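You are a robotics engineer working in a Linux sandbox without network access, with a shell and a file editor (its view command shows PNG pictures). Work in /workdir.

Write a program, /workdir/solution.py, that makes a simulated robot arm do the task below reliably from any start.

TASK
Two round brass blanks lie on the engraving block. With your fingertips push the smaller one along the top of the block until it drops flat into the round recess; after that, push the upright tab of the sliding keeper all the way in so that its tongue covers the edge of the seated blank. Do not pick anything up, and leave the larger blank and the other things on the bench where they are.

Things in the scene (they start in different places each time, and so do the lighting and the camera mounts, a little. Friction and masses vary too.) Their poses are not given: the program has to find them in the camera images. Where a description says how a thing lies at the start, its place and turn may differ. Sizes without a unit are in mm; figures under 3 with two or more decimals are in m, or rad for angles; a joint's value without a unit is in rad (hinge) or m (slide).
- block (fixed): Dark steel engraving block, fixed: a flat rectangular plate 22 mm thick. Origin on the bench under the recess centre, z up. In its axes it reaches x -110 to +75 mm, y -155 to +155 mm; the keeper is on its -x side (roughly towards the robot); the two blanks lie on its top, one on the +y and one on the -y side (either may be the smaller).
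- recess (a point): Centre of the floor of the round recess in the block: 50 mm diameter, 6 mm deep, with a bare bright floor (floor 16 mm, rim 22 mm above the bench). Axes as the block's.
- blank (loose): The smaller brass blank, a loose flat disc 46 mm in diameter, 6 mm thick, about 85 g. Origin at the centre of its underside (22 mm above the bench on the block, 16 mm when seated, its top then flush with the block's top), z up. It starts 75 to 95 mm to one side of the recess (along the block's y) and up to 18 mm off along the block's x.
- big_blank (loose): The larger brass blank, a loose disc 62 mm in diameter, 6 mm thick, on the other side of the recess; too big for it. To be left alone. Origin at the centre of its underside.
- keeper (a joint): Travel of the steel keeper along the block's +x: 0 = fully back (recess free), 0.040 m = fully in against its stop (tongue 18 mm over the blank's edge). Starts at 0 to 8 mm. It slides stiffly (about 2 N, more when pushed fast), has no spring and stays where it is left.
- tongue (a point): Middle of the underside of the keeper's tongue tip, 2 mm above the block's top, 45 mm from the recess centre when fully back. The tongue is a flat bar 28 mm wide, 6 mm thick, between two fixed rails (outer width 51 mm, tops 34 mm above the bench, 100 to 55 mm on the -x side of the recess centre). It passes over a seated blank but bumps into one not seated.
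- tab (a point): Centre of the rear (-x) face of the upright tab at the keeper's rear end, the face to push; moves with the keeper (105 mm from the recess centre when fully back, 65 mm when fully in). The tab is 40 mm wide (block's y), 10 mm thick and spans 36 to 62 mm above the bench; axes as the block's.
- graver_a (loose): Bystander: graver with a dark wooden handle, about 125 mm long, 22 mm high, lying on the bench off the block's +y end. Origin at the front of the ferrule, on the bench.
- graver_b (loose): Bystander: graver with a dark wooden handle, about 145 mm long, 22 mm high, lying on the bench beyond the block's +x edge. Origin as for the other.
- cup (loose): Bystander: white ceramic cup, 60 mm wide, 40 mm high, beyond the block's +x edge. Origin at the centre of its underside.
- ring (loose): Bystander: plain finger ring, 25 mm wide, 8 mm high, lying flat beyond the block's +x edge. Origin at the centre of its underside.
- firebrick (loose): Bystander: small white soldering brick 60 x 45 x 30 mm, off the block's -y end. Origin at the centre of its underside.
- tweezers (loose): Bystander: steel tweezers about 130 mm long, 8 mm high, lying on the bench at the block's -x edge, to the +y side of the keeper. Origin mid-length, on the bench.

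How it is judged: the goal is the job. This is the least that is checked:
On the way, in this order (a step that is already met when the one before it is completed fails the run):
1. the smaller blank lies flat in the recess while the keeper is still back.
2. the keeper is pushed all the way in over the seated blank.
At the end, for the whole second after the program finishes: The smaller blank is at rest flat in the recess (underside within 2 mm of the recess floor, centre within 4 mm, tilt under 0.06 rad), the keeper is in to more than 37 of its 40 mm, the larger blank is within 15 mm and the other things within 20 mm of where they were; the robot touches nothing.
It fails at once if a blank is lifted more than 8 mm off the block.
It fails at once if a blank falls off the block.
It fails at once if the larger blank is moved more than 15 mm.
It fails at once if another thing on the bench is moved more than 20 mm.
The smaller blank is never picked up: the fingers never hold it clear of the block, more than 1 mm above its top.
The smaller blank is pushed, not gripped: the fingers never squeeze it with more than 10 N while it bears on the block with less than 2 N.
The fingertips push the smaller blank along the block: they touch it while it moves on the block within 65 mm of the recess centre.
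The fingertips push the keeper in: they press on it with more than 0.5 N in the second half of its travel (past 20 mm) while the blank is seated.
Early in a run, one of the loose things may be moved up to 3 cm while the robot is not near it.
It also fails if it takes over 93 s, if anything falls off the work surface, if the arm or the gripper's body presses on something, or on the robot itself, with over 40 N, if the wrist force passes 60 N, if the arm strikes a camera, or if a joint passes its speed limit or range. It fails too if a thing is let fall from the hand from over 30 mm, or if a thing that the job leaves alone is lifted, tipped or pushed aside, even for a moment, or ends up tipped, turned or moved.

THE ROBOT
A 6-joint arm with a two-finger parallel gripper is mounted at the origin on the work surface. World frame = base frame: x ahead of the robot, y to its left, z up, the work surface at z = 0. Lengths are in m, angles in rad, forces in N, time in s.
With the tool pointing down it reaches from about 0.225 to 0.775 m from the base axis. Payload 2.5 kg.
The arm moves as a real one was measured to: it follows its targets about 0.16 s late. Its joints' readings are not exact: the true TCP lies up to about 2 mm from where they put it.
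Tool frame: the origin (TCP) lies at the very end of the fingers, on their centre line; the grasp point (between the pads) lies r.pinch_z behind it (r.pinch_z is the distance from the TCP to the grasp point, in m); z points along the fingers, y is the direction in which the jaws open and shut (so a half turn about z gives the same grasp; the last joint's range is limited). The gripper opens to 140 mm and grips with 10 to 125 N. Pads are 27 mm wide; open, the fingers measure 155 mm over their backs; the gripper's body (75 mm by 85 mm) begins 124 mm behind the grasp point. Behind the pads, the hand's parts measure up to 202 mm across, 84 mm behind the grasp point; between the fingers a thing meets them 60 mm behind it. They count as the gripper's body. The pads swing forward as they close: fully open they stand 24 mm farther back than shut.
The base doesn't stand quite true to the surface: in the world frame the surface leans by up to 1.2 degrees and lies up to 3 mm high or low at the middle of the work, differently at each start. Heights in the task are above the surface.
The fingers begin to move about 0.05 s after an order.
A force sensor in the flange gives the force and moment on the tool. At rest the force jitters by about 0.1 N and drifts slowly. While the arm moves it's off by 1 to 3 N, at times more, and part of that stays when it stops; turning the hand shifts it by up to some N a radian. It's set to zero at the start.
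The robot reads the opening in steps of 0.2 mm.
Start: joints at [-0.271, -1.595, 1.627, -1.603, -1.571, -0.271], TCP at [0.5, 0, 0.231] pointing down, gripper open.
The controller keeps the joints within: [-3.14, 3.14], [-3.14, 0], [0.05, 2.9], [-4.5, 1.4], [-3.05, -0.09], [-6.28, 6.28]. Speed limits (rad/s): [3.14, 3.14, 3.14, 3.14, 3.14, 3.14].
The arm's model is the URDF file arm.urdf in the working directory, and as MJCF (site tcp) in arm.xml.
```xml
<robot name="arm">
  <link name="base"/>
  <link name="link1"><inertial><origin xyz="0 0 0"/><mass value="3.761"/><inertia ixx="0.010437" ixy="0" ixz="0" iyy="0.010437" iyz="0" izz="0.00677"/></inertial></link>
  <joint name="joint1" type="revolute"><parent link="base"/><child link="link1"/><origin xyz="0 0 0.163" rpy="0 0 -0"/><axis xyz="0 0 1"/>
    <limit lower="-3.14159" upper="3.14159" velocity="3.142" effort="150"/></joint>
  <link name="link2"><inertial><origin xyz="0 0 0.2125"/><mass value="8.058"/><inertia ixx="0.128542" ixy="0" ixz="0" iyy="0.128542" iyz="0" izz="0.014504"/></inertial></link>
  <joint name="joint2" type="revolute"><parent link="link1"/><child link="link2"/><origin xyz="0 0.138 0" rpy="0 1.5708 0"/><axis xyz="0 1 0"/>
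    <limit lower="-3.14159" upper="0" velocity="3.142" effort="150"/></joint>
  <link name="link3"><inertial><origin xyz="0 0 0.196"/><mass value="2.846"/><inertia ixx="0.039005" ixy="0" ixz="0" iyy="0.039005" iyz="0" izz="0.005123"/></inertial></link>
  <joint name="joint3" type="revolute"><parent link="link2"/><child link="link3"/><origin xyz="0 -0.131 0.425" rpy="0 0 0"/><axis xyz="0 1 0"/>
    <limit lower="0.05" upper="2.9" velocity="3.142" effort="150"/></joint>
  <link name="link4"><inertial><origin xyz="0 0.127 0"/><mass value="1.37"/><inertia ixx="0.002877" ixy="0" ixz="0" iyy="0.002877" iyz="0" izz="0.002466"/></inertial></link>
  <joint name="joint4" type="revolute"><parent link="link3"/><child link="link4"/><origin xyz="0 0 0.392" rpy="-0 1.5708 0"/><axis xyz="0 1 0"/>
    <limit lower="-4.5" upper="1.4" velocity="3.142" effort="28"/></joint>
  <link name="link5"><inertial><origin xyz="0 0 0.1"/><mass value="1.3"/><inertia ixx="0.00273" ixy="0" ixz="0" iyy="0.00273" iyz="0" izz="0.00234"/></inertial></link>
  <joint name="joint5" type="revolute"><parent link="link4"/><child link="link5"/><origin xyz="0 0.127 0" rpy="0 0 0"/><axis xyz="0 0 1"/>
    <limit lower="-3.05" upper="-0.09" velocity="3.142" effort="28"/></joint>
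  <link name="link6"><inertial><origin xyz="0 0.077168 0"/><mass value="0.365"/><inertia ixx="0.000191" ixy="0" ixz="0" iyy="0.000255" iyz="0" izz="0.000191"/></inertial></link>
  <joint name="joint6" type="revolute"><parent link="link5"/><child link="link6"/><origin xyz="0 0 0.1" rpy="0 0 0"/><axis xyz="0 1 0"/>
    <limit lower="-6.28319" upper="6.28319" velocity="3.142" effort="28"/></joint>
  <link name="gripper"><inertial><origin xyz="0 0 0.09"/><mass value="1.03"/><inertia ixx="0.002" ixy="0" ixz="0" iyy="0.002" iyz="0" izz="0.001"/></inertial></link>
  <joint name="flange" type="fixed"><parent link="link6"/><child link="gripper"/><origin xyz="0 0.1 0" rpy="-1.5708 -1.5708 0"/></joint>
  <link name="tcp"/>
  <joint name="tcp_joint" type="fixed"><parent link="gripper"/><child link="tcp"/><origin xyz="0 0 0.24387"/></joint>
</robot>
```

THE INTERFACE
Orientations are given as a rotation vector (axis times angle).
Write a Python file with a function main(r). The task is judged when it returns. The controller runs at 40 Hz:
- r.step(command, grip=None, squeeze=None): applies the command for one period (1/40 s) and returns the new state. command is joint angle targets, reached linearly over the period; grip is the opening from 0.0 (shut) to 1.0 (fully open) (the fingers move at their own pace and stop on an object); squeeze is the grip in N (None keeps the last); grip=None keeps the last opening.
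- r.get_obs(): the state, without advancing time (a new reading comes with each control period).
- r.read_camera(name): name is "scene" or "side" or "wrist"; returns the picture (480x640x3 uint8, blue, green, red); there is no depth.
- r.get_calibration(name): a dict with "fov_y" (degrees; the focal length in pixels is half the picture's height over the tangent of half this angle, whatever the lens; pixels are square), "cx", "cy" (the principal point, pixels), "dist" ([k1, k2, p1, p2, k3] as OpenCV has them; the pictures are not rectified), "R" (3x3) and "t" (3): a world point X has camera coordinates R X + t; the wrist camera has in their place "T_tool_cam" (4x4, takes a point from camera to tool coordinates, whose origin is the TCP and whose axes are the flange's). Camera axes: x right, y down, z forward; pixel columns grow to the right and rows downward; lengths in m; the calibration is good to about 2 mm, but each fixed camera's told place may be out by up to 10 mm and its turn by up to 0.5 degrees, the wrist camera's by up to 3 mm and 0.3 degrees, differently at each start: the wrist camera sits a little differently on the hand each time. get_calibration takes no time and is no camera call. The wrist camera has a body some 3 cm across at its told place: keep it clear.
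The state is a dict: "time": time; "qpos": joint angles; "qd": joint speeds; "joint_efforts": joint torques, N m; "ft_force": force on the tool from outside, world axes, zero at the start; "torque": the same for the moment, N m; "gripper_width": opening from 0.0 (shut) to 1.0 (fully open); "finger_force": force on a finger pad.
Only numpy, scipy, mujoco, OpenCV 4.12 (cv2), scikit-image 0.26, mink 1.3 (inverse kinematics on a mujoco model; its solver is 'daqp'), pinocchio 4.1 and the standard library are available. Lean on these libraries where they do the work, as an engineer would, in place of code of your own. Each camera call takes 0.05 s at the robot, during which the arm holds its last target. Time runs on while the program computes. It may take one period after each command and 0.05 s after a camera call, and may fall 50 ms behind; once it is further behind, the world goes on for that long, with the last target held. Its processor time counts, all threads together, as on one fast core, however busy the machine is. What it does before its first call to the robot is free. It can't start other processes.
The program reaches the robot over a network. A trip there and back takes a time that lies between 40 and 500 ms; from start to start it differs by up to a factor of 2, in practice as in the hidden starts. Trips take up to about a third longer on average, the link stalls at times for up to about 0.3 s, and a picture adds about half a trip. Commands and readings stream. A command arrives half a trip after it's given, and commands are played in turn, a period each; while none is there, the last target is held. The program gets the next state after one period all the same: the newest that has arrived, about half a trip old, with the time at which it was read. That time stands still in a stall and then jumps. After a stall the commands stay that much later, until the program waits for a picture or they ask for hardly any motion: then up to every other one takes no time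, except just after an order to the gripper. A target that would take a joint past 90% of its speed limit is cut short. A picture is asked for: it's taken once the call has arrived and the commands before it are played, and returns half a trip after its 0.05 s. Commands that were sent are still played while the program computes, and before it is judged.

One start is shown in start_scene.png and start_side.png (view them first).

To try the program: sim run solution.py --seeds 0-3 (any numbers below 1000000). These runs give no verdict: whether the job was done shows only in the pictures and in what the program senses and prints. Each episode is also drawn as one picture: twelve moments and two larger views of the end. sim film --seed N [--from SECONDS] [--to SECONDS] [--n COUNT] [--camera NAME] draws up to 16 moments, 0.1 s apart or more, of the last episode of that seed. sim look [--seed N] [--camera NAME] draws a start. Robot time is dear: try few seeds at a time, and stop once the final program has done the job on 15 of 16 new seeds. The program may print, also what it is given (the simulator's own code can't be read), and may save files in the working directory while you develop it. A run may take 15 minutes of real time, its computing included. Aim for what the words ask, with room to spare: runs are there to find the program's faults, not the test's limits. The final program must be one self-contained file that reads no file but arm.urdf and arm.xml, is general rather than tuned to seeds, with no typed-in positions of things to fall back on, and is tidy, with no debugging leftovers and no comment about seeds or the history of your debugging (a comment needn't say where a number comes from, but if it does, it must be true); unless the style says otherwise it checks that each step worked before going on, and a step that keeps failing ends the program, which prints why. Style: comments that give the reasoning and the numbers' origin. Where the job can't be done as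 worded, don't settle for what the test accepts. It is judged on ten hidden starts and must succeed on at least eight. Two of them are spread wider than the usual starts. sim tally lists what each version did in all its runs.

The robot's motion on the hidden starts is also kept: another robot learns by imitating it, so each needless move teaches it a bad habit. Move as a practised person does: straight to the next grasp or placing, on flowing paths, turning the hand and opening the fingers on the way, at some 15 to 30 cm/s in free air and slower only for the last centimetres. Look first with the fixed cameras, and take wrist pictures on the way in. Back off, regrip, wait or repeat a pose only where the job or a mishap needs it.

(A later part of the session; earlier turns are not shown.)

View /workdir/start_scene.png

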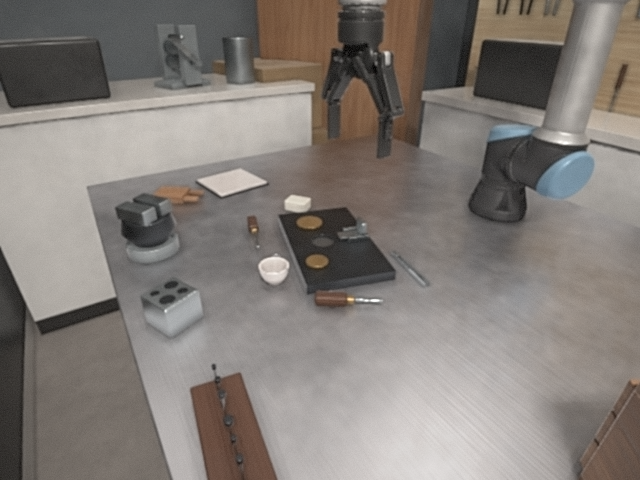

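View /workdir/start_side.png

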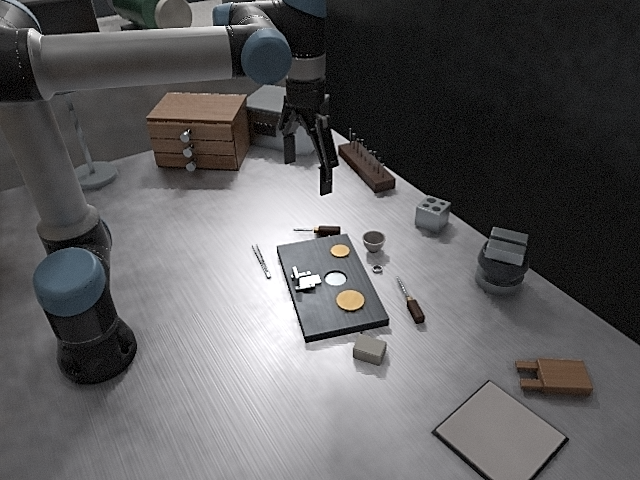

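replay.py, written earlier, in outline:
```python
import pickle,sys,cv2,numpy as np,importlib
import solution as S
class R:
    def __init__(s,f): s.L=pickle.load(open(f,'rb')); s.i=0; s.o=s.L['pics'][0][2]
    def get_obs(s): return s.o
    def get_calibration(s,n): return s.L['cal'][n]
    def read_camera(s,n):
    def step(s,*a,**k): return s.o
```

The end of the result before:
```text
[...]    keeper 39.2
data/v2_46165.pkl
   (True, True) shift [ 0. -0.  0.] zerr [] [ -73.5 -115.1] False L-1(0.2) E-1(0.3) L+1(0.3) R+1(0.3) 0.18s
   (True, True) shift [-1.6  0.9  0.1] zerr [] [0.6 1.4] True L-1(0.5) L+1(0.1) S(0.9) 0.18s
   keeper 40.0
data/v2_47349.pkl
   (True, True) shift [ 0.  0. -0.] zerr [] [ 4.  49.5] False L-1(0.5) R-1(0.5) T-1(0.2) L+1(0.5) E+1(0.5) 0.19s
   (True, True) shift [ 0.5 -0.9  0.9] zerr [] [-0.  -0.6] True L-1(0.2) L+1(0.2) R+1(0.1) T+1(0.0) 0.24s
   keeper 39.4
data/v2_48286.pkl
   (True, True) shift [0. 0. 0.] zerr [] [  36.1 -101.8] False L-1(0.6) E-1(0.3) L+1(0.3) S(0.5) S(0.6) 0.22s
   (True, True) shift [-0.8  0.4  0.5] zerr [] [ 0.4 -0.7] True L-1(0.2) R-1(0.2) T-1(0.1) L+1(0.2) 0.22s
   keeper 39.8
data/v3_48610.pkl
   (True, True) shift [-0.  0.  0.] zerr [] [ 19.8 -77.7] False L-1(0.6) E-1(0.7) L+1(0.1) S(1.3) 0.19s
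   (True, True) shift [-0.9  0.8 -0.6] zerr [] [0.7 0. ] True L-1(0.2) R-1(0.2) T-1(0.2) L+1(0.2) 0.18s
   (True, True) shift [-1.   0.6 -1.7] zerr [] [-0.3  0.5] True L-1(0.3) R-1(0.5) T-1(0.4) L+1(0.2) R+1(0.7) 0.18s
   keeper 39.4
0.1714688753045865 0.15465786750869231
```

```bash
cd /workdir; cat > t26.py <<'EOF'
from replay import *
r=R(sys.argv[1]); j=S.Job(r); s=j.sight; s.overview(); s.calibrate_on_fingertips(); im0=r.im; s.recentre()
p=s.wrist_picture(); s.measure_block(p)
def dr(im,p):
    big=cv2.resize((255*(im/255.)**.8).astype(np.uint8),None,fx=3,fy=3,interpolation=cv2.INTER_CUBIC)
    for l in p.lines+(s.tips if p is s.first else []):
        for q in l.pixels[::2]: cv2.circle(big,tuple(np.round((q+.5)*3-.5).astype(int)),1,(0,0,255),-1)
    return big[:1040,150:1500]
cv2.imwrite('pics/m.png',np.vstack([dr(im0,s.first),dr(r.im,p)]))
EOF
python3 t26.py data/v3_48610.pkl
```

View /workdir/pics/m.png

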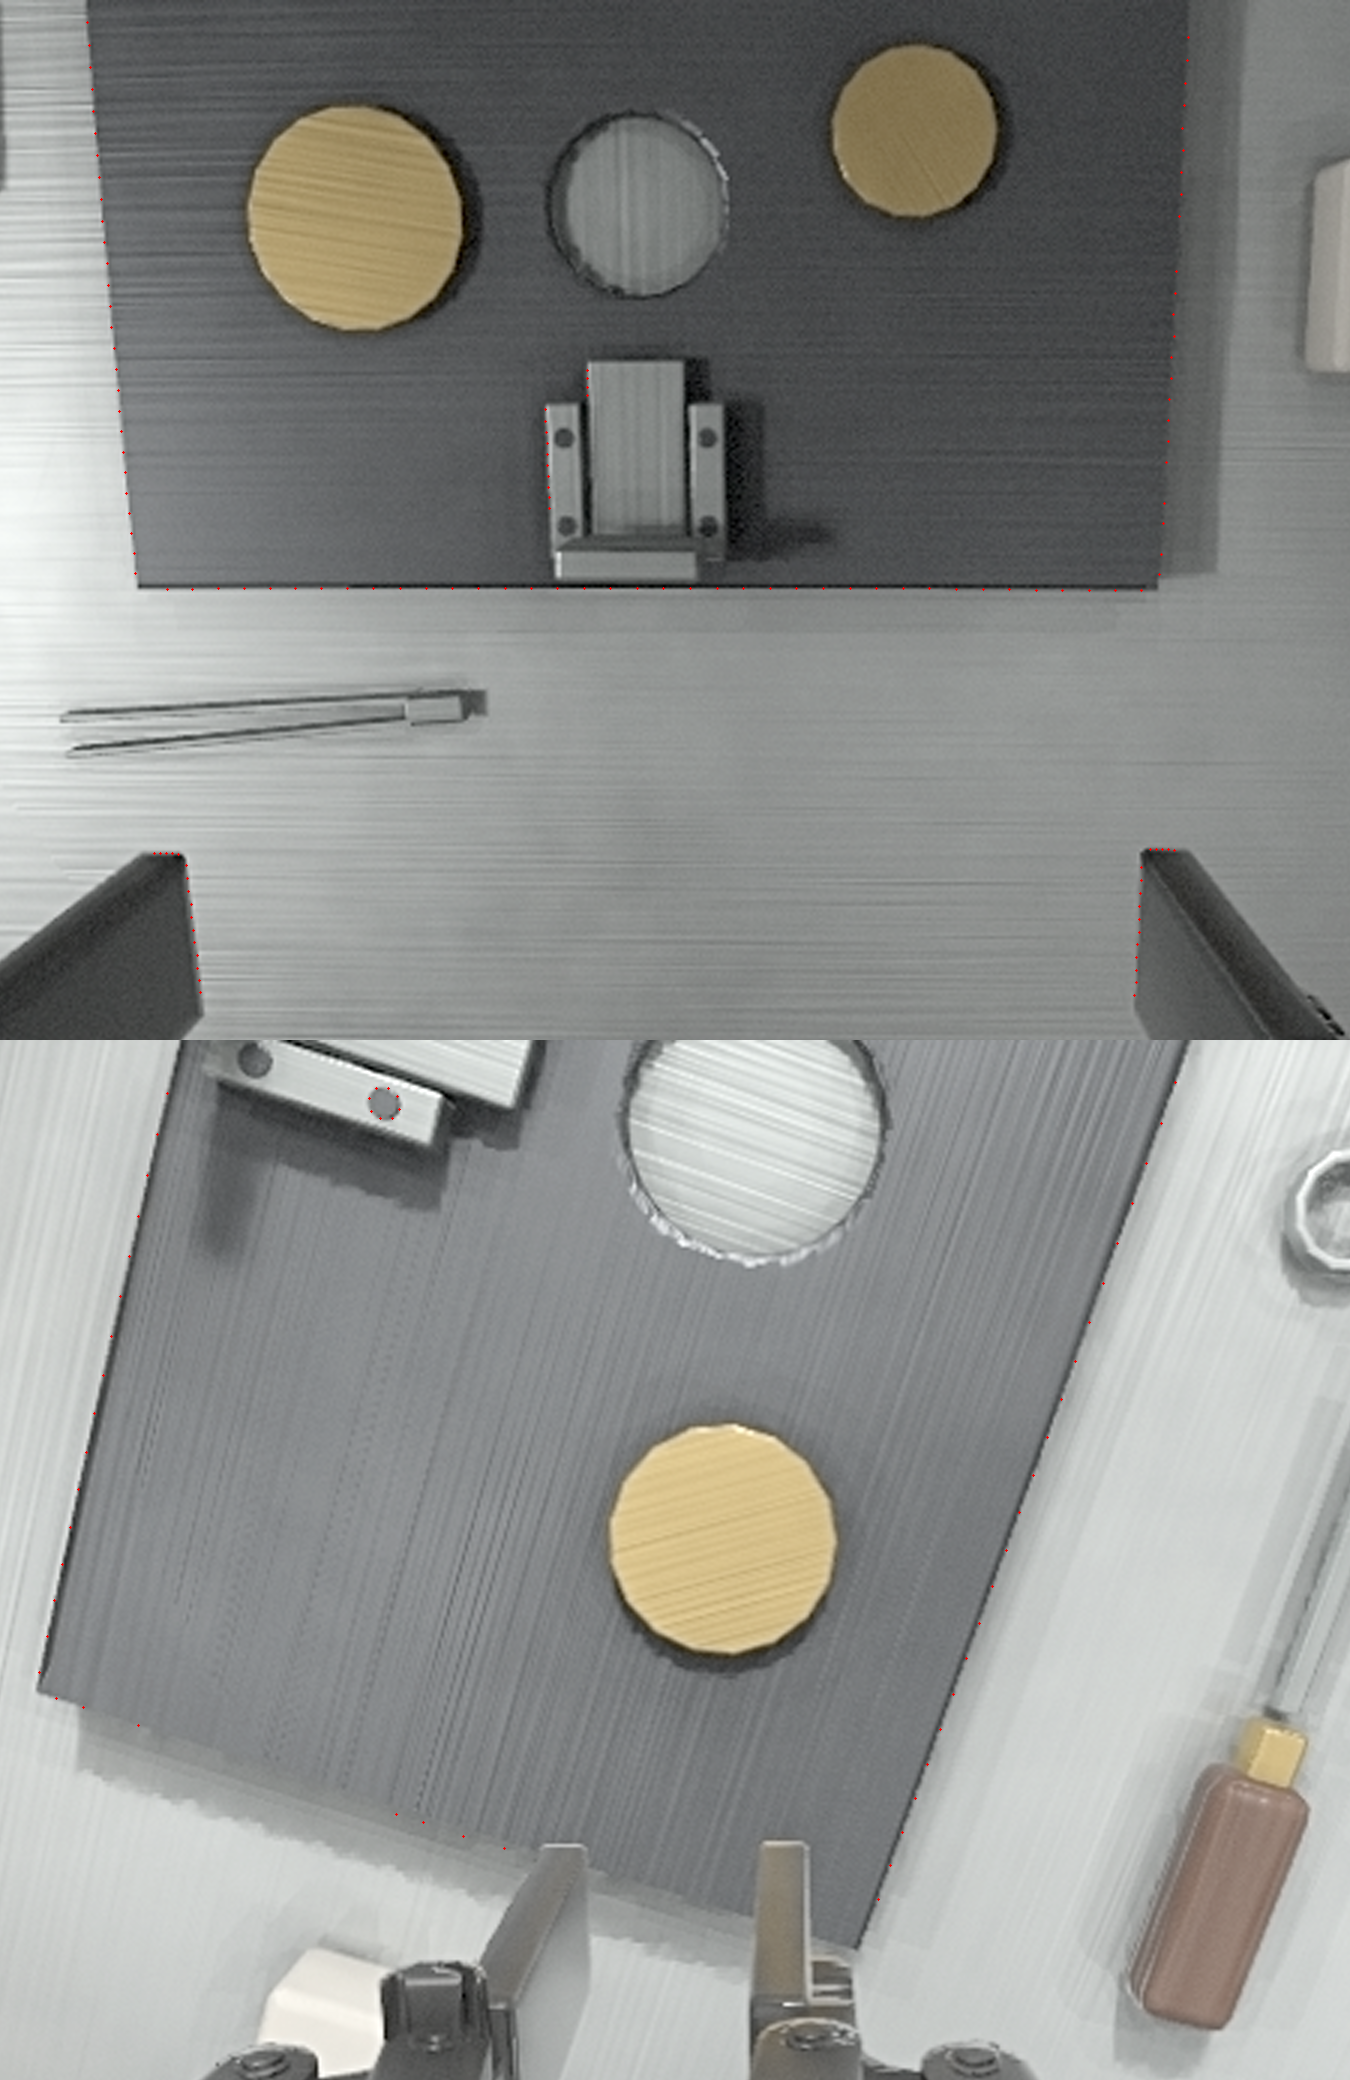

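```bash
cd /workdir; awk 'length>120{print FNR": "length}' solution.py; grep -n "print" solution.py; sim run solution.py --seeds 200-207 | grep -v drawn
```

```text
733:            print("The blank is not seated yet; looking again.")
782:            print(f"The keeper is only {travel * 1000:.1f} mm in.")
791:        print(f"Done: blank seated {np.linalg.norm(self.sight.blank) * 1000:.1f} mm off centre, "
799:        print("Stopped:", failure)
seed 200: ran (13.82 s, 0.37 s of it while the program computed)
  peaks (forces smoothed over 0.04 s; joint_speed as a share of its limit): {'wrist_N': 13.08, 'joint_speed': 0.56}
  printed:
    Done: blank seated 0.8 mm off centre, keeper 39.2 mm in.
seed 201: ran (14.47 s, 0.33 s of it while the program computed)
  peaks (forces smoothed over 0.04 s; joint_speed as a share of its limit): {'wrist_N': 14.02, 'joint_speed': 0.49}
  printed:
    Done: blank seated 0.9 mm off centre, keeper 39.2 mm in.
seed 202: ran (14.23 s, 0.32 s of it while the program computed)
  peaks (forces smoothed over 0.04 s; joint_speed as a share of its limit): {'wrist_N': 16.84, 'joint_speed': 0.51}
  printed:
    Done: blank seated 0.7 mm off centre, keeper 39.4 mm in.
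seed 203: ran (15.95 s, 0.39 s of it while the program computed)
  peaks (forces smoothed over 0.04 s; joint_speed as a share of its limit): {'wrist_N': 17.16, 'joint_speed': 0.61}
  printed:
    Done: blank seated 0.7 mm off centre, keeper 39.4 mm in.
seed 204: ran (15.67 s, 0.27 s of it while the program computed)
  peaks (forces smoothed over 0.04 s; joint_speed as a share of its limit): {'wrist_N': 17.46, 'joint_speed': 0.63}
  printed:
    Done: blank seated 1.3 mm off centre, keeper 39.8 mm in.
seed 205: ran (15.29 s, 0.29 s of it while the program computed)
  peaks (forces smoothed over 0.04 s; joint_speed as a share of its limit): {'wrist_N': 16.24, 'joint_speed': 0.56}
  printed:
    Done: blank seated 0.0 mm off centre, keeper 39.4 mm in.
seed 206: ran (13.14 s, 0.29 s of it while the program computed)
  peaks (forces smoothed over 0.04 s; joint_speed as a share of its limit): {'wrist_N': 14.85, 'joint_speed': 0.55}
  printed:
    Done: blank seated 0.7 mm off centre, keeper 39.8 mm in.
seed 207: ran (14.37 s, 0.33 s of it while the program computed)
  peaks (forces smoothed over 0.04 s; joint_speed as a share of its limit): {'wrist_N': 16.67, 'joint_speed': 0.54}
  printed:
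    Done: blank seated 0.2 mm off centre, keeper 40.0 mm in.
8 run
```

```bash
cd /workdir; sim run solution.py --seeds 208-215 | grep -v drawn; python3 - <<'EOF'
import glob,cv2,numpy as np,os
T=[]
for s in range(200,216):
    f=max(glob.glob(f'/workdir/pics/film_*_{s}.png'),key=os.path.getmtime); im=cv2.imread(f)
    t=cv2.resize(im[675:1125,0:600],(520,390),interpolation=cv2.INTER_AREA); cv2.putText(t,str(s),(420,30),0,.9,(0,0,255),2); T.append(t)
cv2.imwrite('/workdir/pics/m.png',np.vstack([np.hstack(T[i:i+4]) for i in range(0,16,4)]))
T=[]
for s in range(200,216):
    f=max(glob.glob(f'/workdir/pics/film_*_{s}.png'),key=os.path.getmtime); im=cv2.imread(f).astype(np.float32)
    a,b=im[0:225,0:300],im[450:675,900:1200]
    d=np.abs(cv2.GaussianBlur(a,(0,0),.7)-cv2.GaussianBlur(b,(0,0),.7)).max(2)
    o=b.copy(); o[...,2]=np.maximum(o[...,2],np.clip((d-10)*12,0,255)); o[...,:2]*=(1-np.clip((d-10)/25,0,.7))[...,None]
    t=cv2.resize(o[55:205,50:250],(520,390),interpolation=cv2.INTER_CUBIC).clip(0,255).astype(np.uint8); cv2.putText(t,str(s),(420,30),0,.9,(0,255,255),2); T.append(t)
cv2.imwrite('/workdir/pics/m2.png',np.vstack([np.hstack(T[i:i+4]) for i in range(0,16,4)]))
EOF
```

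View /workdir/pics/m.png

View /workdir/pics/m2.png

```text
seed 208: ran (14.89 s, 0.31 s of it while the program computed)
  peaks (forces smoothed over 0.04 s; joint_speed as a share of its limit): {'wrist_N': 18.85, 'joint_speed': 0.5}
  printed:
    Done: blank seated 2.0 mm off centre, keeper 39.8 mm in.
seed 209: ran (13.77 s, 0.33 s of it while the program computed)
  peaks (forces smoothed over 0.04 s; joint_speed as a share of its limit): {'wrist_N': 13.91, 'joint_speed': 0.56}
  printed:
    Done: blank seated 1.6 mm off centre, keeper 40.0 mm in.
seed 210: ran (13.95 s, 0.28 s of it while the program computed)
  peaks (forces smoothed over 0.04 s; joint_speed as a share of its limit): {'wrist_N': 14.23, 'joint_speed': 0.58}
  printed:
    Done: blank seated 1.5 mm off centre, keeper 39.6 mm in.
seed 211: ran (13.47 s, 0.25 s of it while the program computed)
  peaks (forces smoothed over 0.04 s; joint_speed as a share of its limit): {'wrist_N': 14.53, 'joint_speed': 0.59}
  printed:
    Done: blank seated 0.5 mm off centre, keeper 39.2 mm in.
seed 212: ran (13.8 s, 0.33 s of it while the program computed)
  peaks (forces smoothed over 0.04 s; joint_speed as a share of its limit): {'wrist_N': 13.16, 'joint_speed': 0.53}
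  printed:
    Done: blank seated 1.9 mm off centre, keeper 39.8 mm in.
seed 213: ran (15.57 s, 0.25 s of it while the program computed)
  peaks (forces smoothed over 0.04 s; joint_speed as a share of its limit): {'wrist_N': 17.4, 'joint_speed': 0.61}
  printed:
    Done: blank seated 0.8 mm off centre, keeper 39.0 mm in.
seed 214: ran (14.78 s, 0.34 s of it while the program computed)
  peaks (forces smoothed over 0.04 s; joint_speed as a share of its limit): {'wrist_N': 16.25, 'joint_speed': 0.57}
  printed:
    Done: blank seated 1.4 mm off centre, keeper 39.8 mm in.
seed 215: ran (13.75 s, 0.29 s of it while the program computed)
  peaks (forces smoothed over 0.04 s; joint_speed as a share of its limit): {'wrist_N': 12.32, 'joint_speed': 0.49}
  printed:
    Done: blank seated 0.8 mm off centre, keeper 39.4 mm in.
8 run
```

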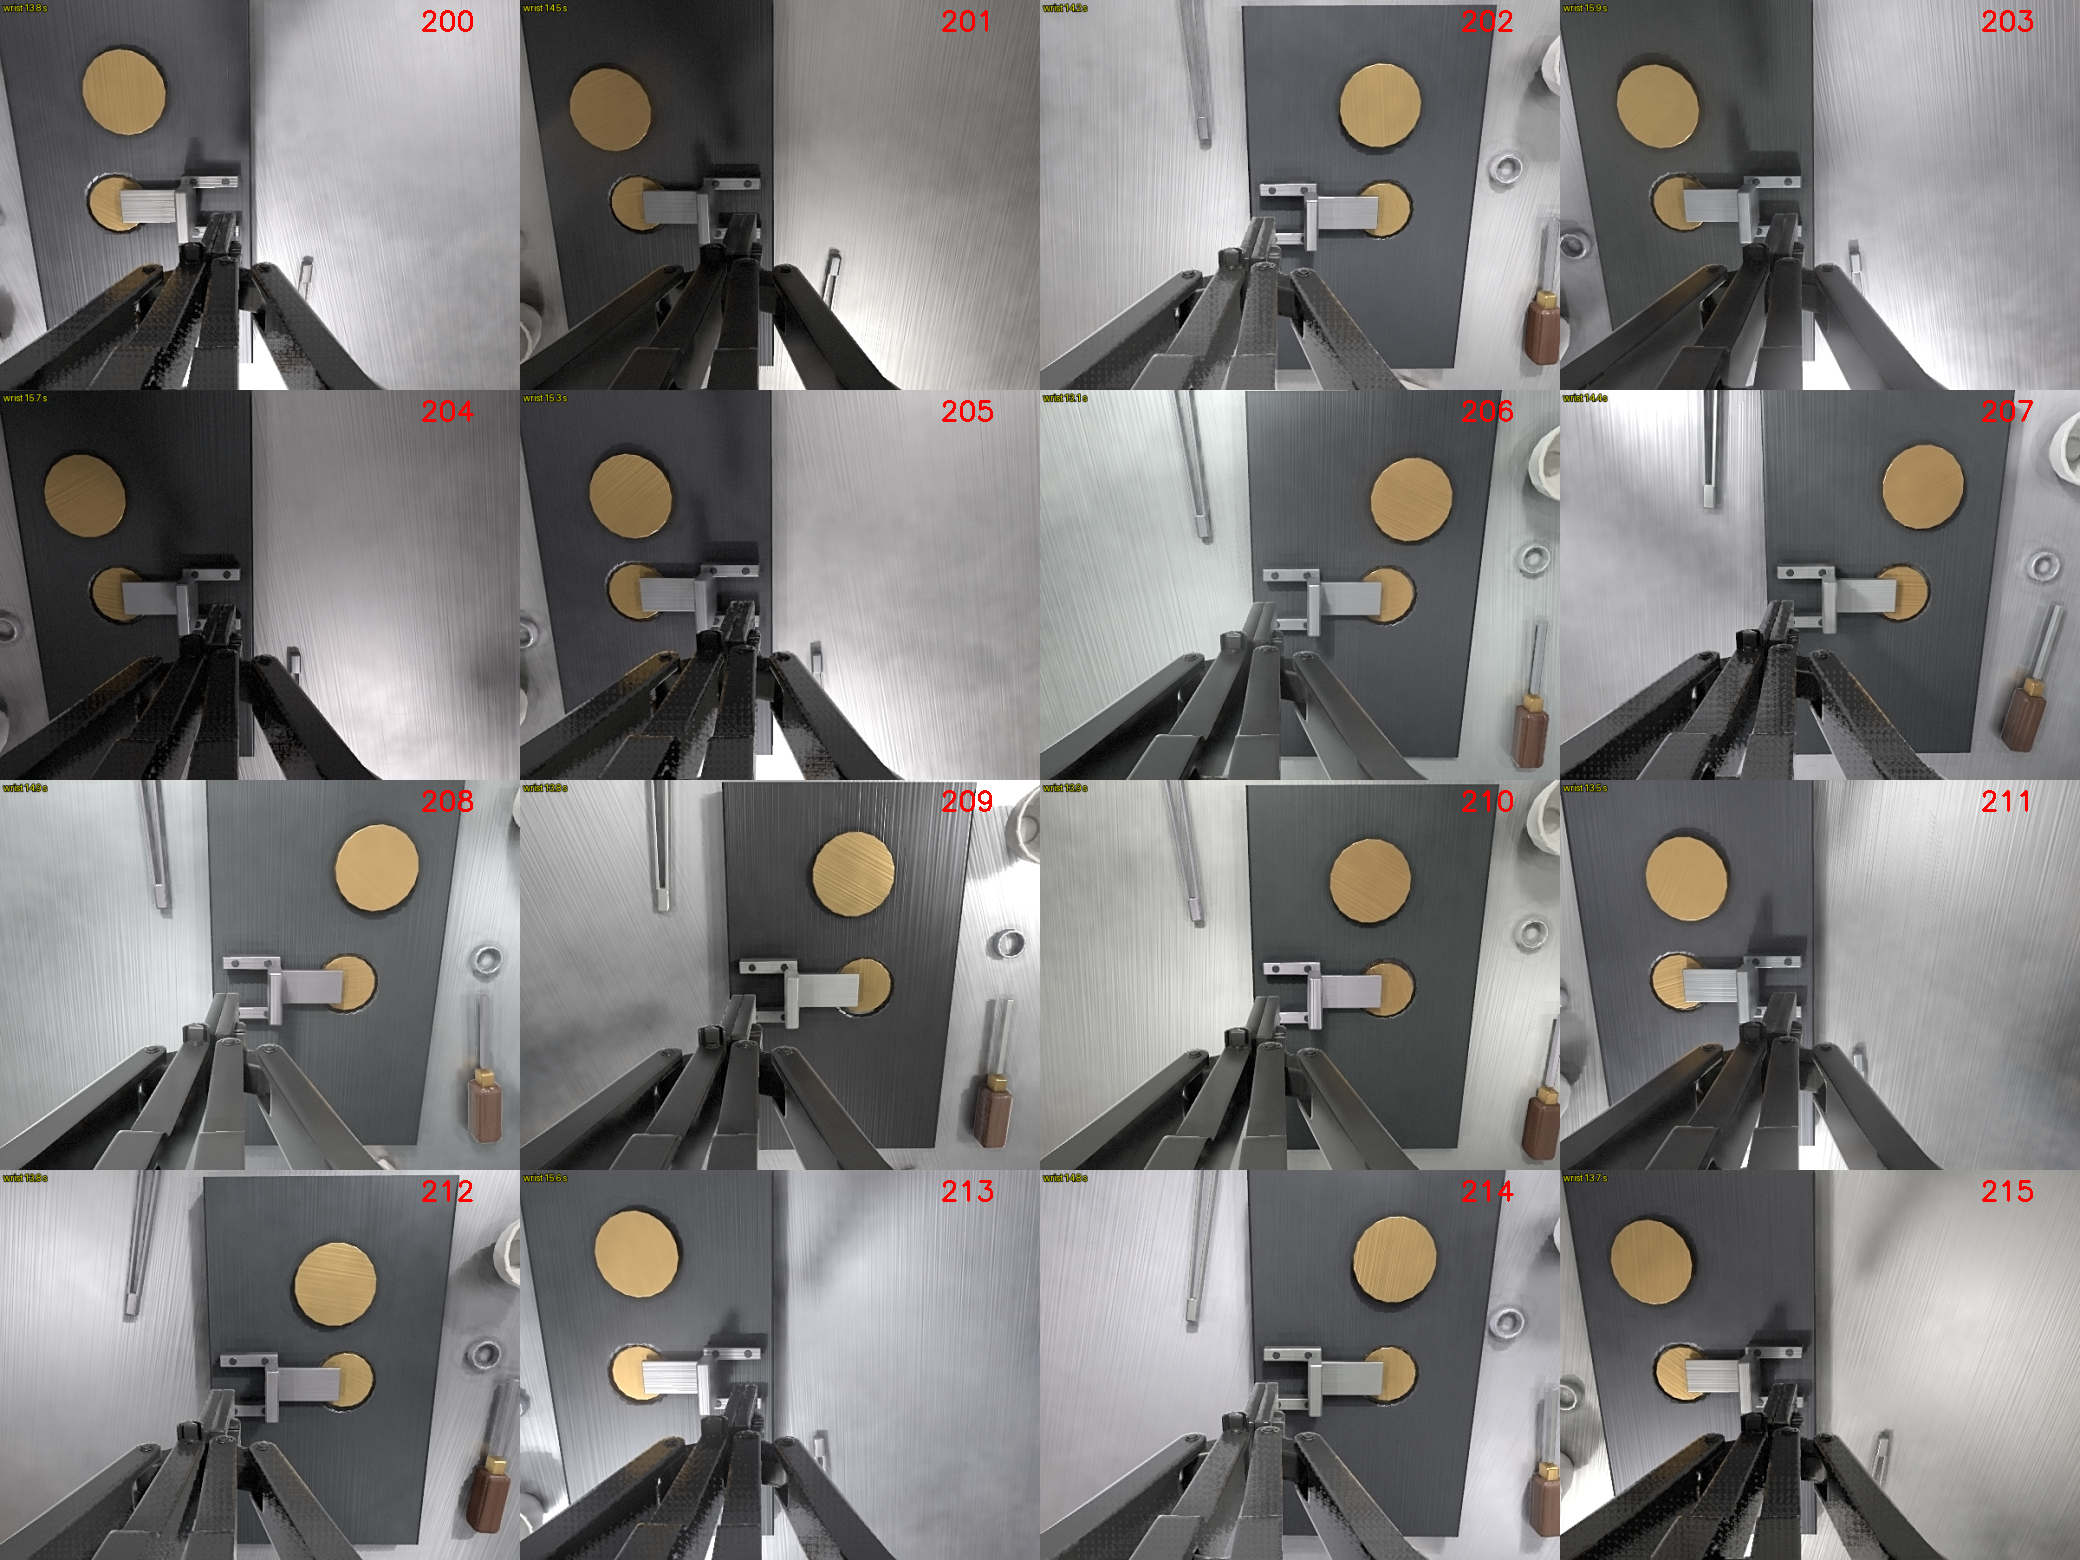

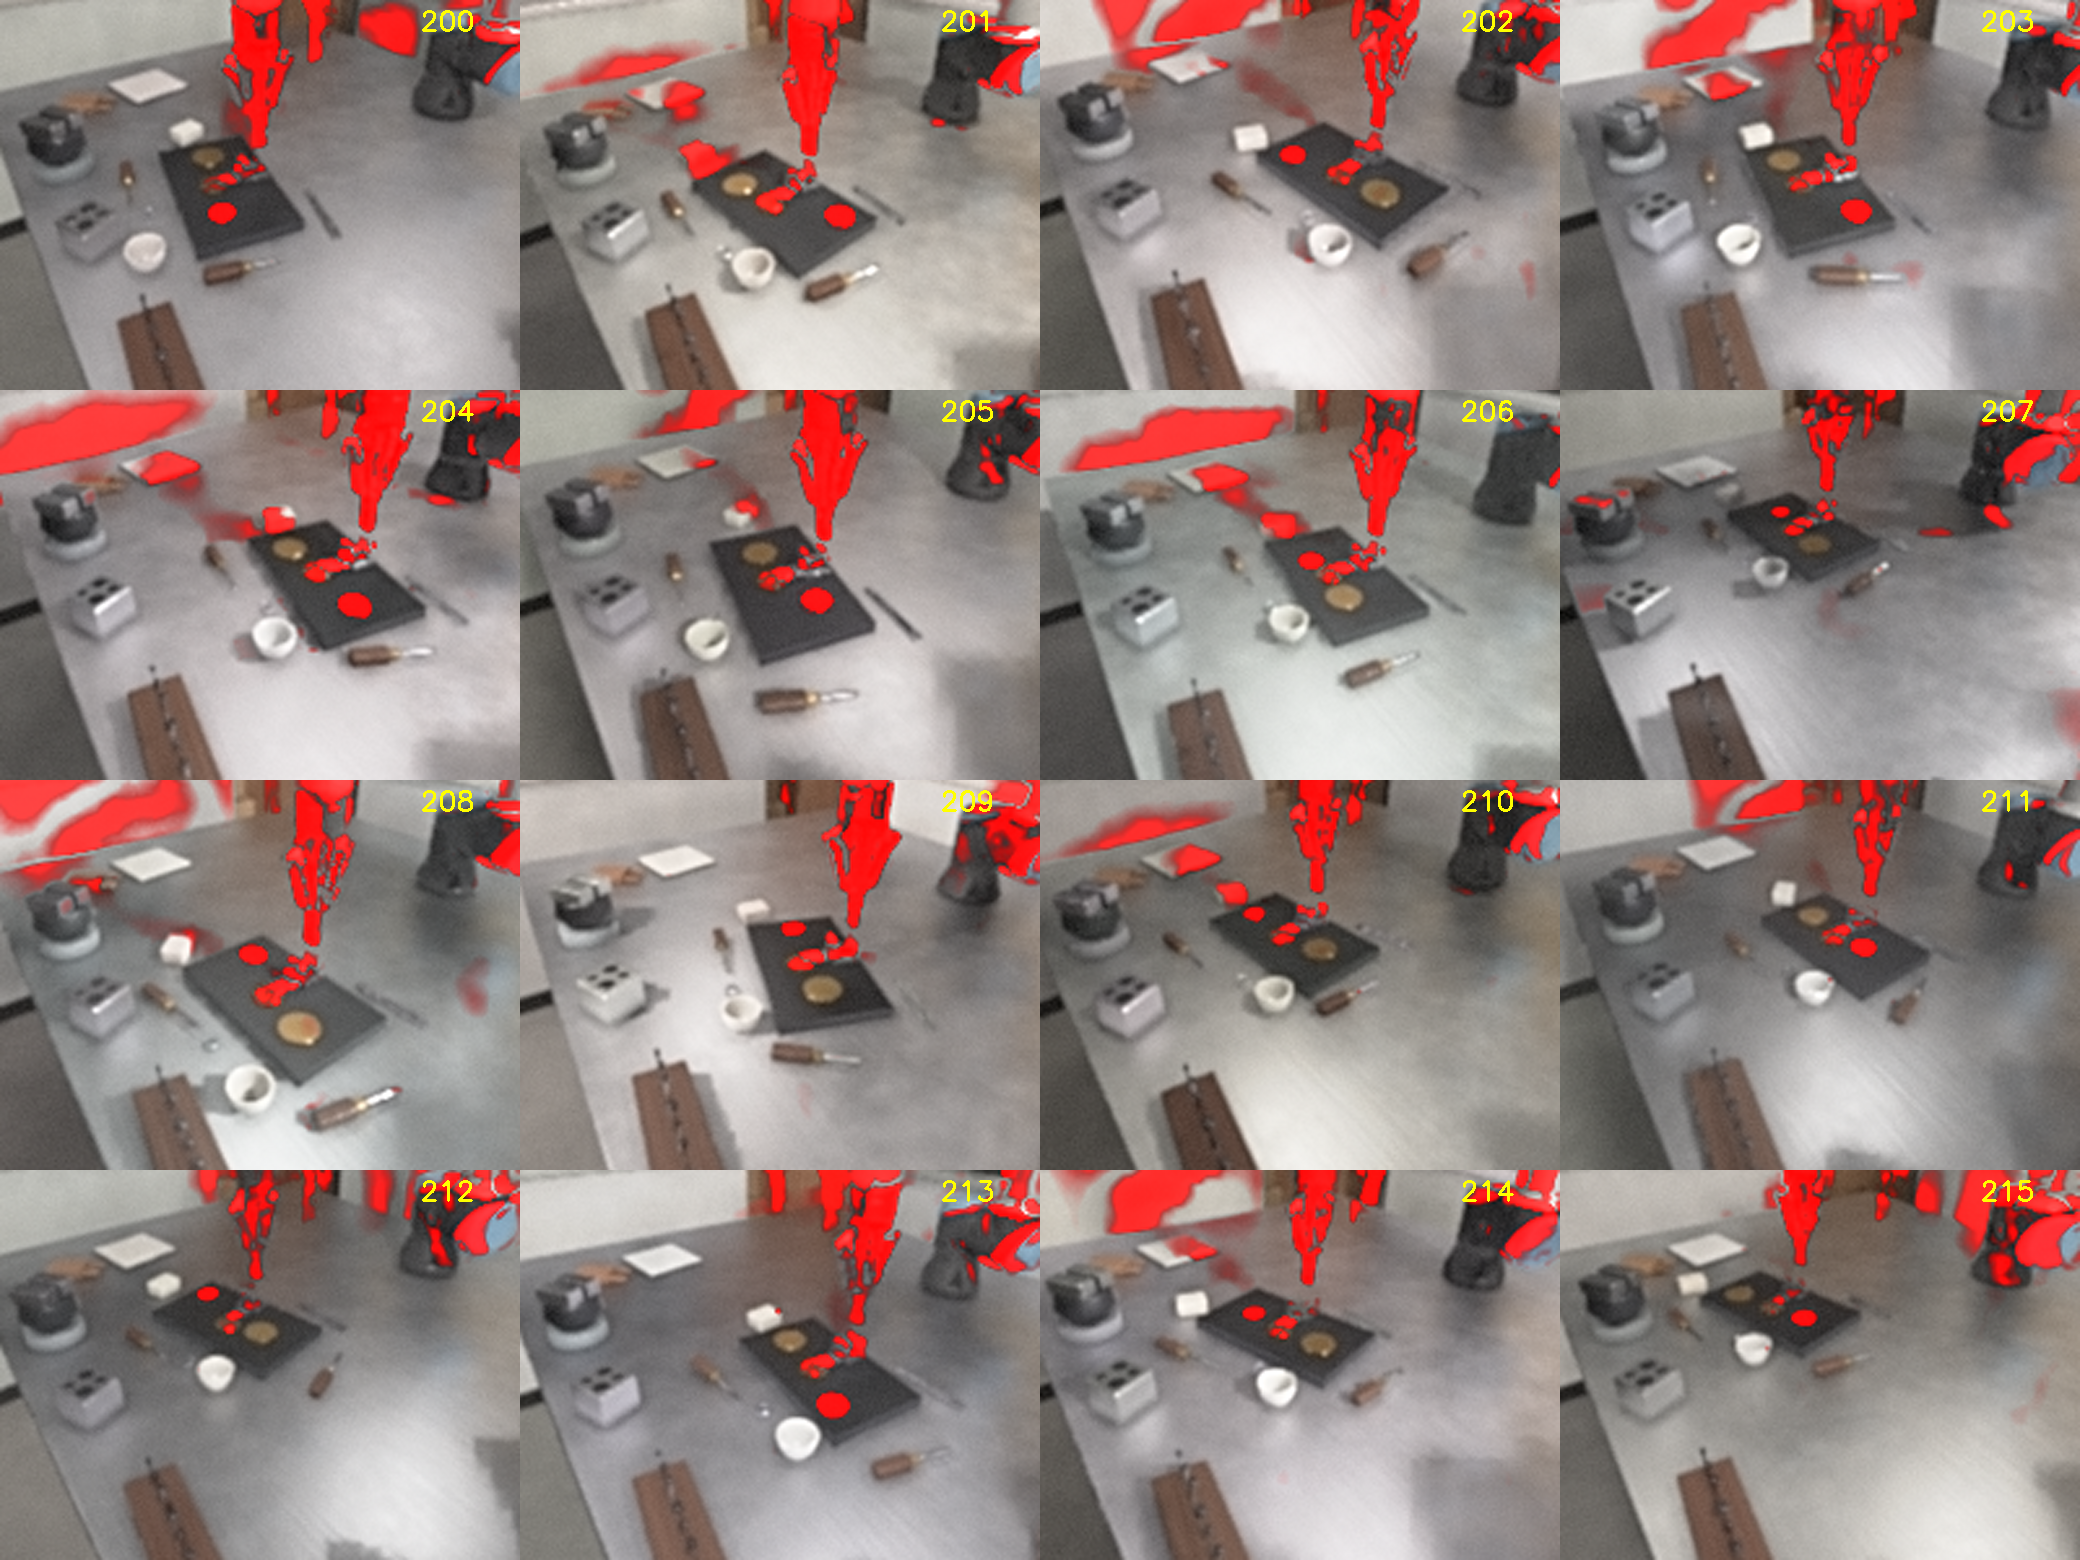

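```bash
cd /workdir; python3 - <<'EOF'
import glob,cv2,numpy as np,os
T=[]
for s,(x,y) in {201:(185,160),204:(278,128),205:(222,125),206:(240,135),208:(177,168),210:(192,112)}.items():
    f=max(glob.glob(f'/workdir/pics/film_*_{s}.png'),key=os.path.getmtime); im=cv2.imread(f); x=int(50+x/2.6); y=int(55+y/2.6)
    c=[cv2.resize(a[y-16:y+16,x-20:x+20],None,fx=8,fy=8,interpolation=cv2.INTER_CUBIC) for a in(im[0:225,0:300],im[450:675,900:1200])]
    for k in c: cv2.drawMarker(k,(160,128),(0,0,255),cv2.MARKER_CROSS,250,1)
    T.append(np.vstack(c))
cv2.imwrite('/workdir/pics/m.png',np.hstack(T))
EOF
sim film --seed 203 --from 1.5 --to 15 --n 16 --camera side; sim tally | tail -25
```

View /workdir/pics/m.png

```text
picture: /workdir/pics/part_1_203.png
versions 1-2: 6 runs
version 3, dev_touch.py: 5 runs, on seeds 1,4-5,8,21; peak wrist force 23 N, highest fall 1 mm, largest shift of a thing to be left alone 0 mm
version 4, dev.py: 6 runs, on seeds 0,8,11,17,20,24; peak wrist force 21 N, highest fall 1 mm, largest shift of a thing to be left alone 0 mm
version 5, dev_short.py: 1 runs, on seeds 3; peak wrist force 15 N, highest fall 1 mm, largest shift of a thing to be left alone 0 mm
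version 6, dev_side.py: 1 runs, on seeds 6; peak wrist force 15 N, highest fall 1 mm, largest shift of a thing to be left alone 0 mm
version 7, dev_high.py: 1 runs, on seeds 7; peak wrist force 15 N, highest fall 1 mm, largest shift of a thing to be left alone 0 mm
version 8, dev_low.py: 1 runs, on seeds 10; peak wrist force 44 N, highest fall 0 mm, largest shift of a thing to be left alone 0 mm
version 9, dev_high.py: 1 runs, on seeds 7; peak wrist force 14 N, highest fall 1 mm, largest shift of a thing to be left alone 0 mm
version 10, dev_low.py: 1 runs, on seeds 10; peak wrist force 27 N, highest fall 0 mm, largest shift of a thing to be left alone 0 mm
version 11, dev_short.py: 1 runs, on seeds 15; peak wrist force 15 N, highest fall 0 mm, largest shift of a thing to be left alone 0 mm
version 12, solution.py: 8 runs, on seeds 100-107; peak wrist force 17 N, highest fall 1 mm, largest shift of a thing to be left alone 0 mm
version 13, dev.py: 1 runs, on seeds 105; peak wrist force 14 N, highest fall 0 mm, largest shift of a thing to be left alone 0 mm
version 14, solution.py as it stands: 16 runs, on seeds 200-215; peak wrist force 19 N, highest fall 1 mm, largest shift of a thing to be left alone 0 mm
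```

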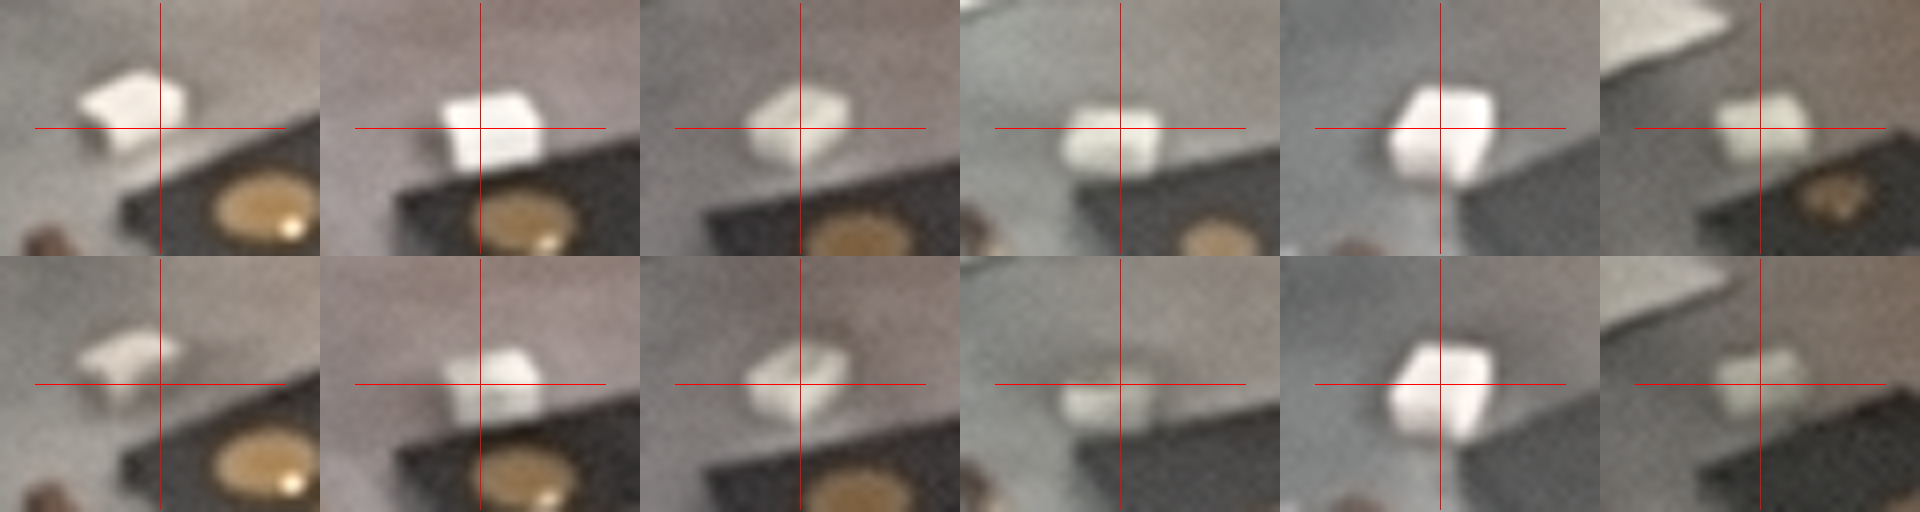

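View /workdir/pics/part_1_203.png

```bash
cd /workdir; mkdir -p scratch; mv t[0-9]*.py dev*.py old*.py vis.py probe.py mont.py rec.py spy.py fault.py tag.py touch.py show.py replay.py data looks scratch/; rm -rf __pycache__; ls; grep -niE "seed|debug|open\(|pickle" solution.py; sed -n 1,70p solution.py
```

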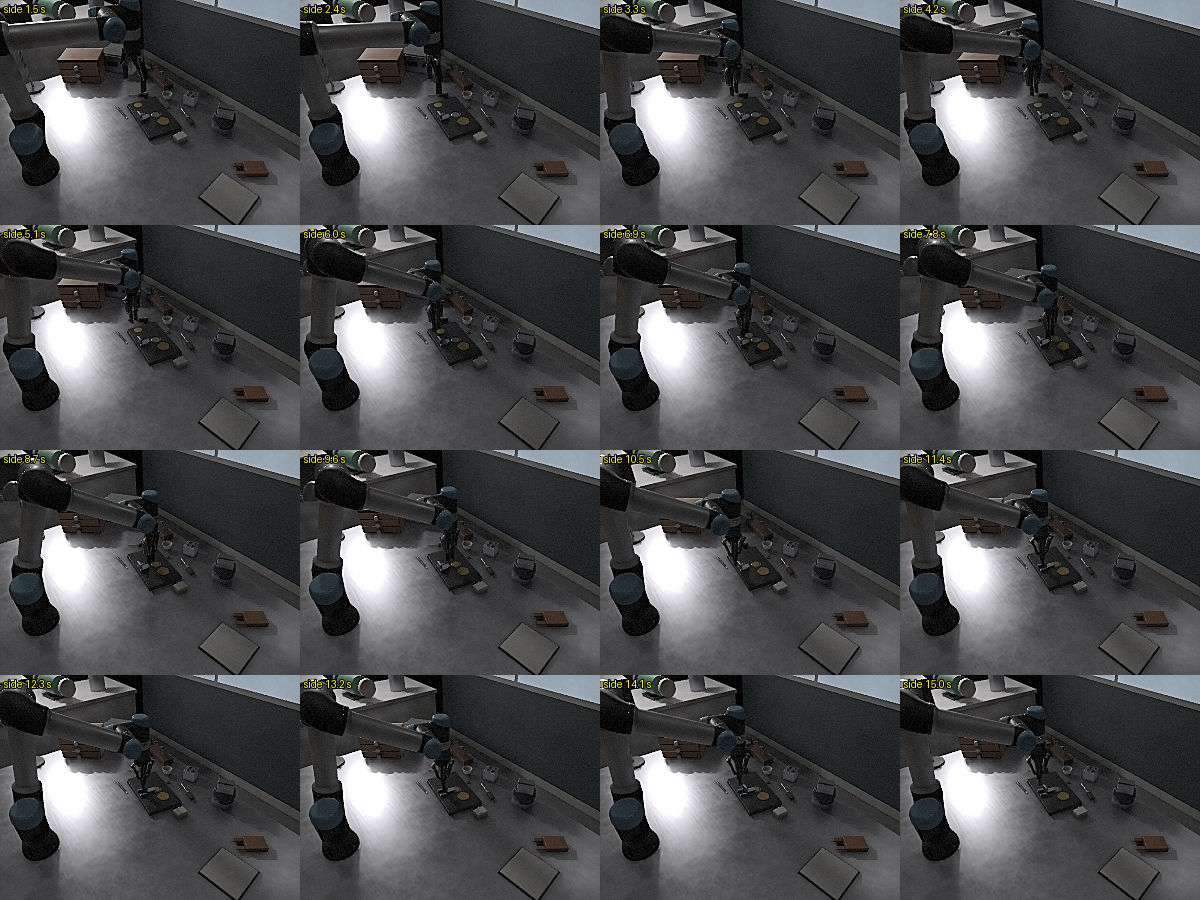

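```text
arm.urdf
arm.xml
pics
scratch
solution.py
start_scene.png
start_side.png
"""Push the smaller brass blank into the recess, then push the keeper over it.

The fingers, a little apart, form a notch in which the round blank centres itself, so the
blank goes where the hand goes and the whole push can be one smooth stroke. That needs the
block's pose to about a millimetre relative to the fingertips. It comes from the wrist
camera, whose own mounting error is measured on the fingertips in the same pictures.

Lengths are in m and angles in rad. A 4x4 matrix named a_b takes b's coordinates to a's.
"""
from collections import namedtuple

import cv2
import mink
import mujoco
import numpy as np
from scipy.ndimage import map_coordinates
from scipy.optimize import least_squares
from scipy.spatial.transform import Rotation
from scipy.stats import siegelslopes

cv2.setNumThreads(1)  # all threads count as processor time, so more of them gain nothing
inv = np.linalg.inv

# Sizes from the task description, in the block's axes.
BLOCK_X, BLOCK_Y, TOP = (-0.110, 0.075), 0.155, 0.022
RECESS_R, BLANK_R, BIG_R, BLANK_H = 0.025, 0.023, 0.031, 0.006
RAIL_X, RAIL_Y, RAIL_TOP = (-0.100, -0.055), 0.0255, 0.034
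TONGUE_X, TONGUE_Y, TONGUE_TOP = -0.045, 0.014, 0.030
TAB_X, TAB_TOP = -0.105, 0.062
TRAVEL, START_TRAVEL = 0.040, 0.008
# The hand, from the robot's description: half a pad's width, its thickness, full opening.
PAD_X, PAD_T, OPENING = 0.0135, 0.0075, 0.140
PERIOD = 1 / 40

# Measured in wrist pictures, where rounded edges show a little inside the nominal sizes:
TIP = np.array([0.0127, 0.0706, -0.024])  # front inner corner of an open pad's end (z as described)
BEVEL = 0.0012                            # width of the bevel on the block's two long edges
FACE_R = 0.0225                           # radius of the small blank's top face
SCREW_X, SCREW_Y, SCREW_Z, SCREW_R = (-0.090, -0.065), 0.0205, 0.035, 0.003  # dark heads on the rails

# The rim carries the blank until their centres are sqrt(25^2 - 23^2) = 10 mm apart; plus a margin.
TIPPING = 0.012

# With this gap the pads meet the blank 37 degrees either side of its rear, which steers it
# firmly, and the fingers (43 mm over their backs) fit in the lane that the blank clears.
GAP = 0.028
NEST = PAD_X + np.sqrt(BLANK_R ** 2 - (GAP / 2) ** 2)  # from the TCP to the nested blank's centre
# The fingertips must clear the block yet catch the 6 mm blank as it sinks. Checked by touch,
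# the pictures put the block's top about 0.5 mm too high, give or take 1 mm.
PUSH_Z = TOP + 0.0018
RUN_UP = 0.004         # the fingers land this far behind the blank
OVERRUN = 0.0005       # the blank drops some 2 mm before the centre, so little is needed
LOOK_Z = TOP + 0.075   # above everything, with both long edges of the block in view
TAB_Z = 0.049          # half way up the tab

FAST, LANDING, PUSH, GENTLE = 0.25, 0.06, 0.07, 0.025  # m/s
TURN_RATE = 1.6        # rad/s, half of the last joint's limit
BUMP = 12.0            # N; pushing takes up to 4 N and the sensor errs by 3 N in motion
TRIES = 4


class Failure(Exception):
    """The job cannot go on; the message says why."""


def pose(rotvec, t):
    T = np.eye(4)
    T[:3, :3], T[:3, 3] = Rotation.from_rotvec(rotvec).as_matrix(), t
    return T
```

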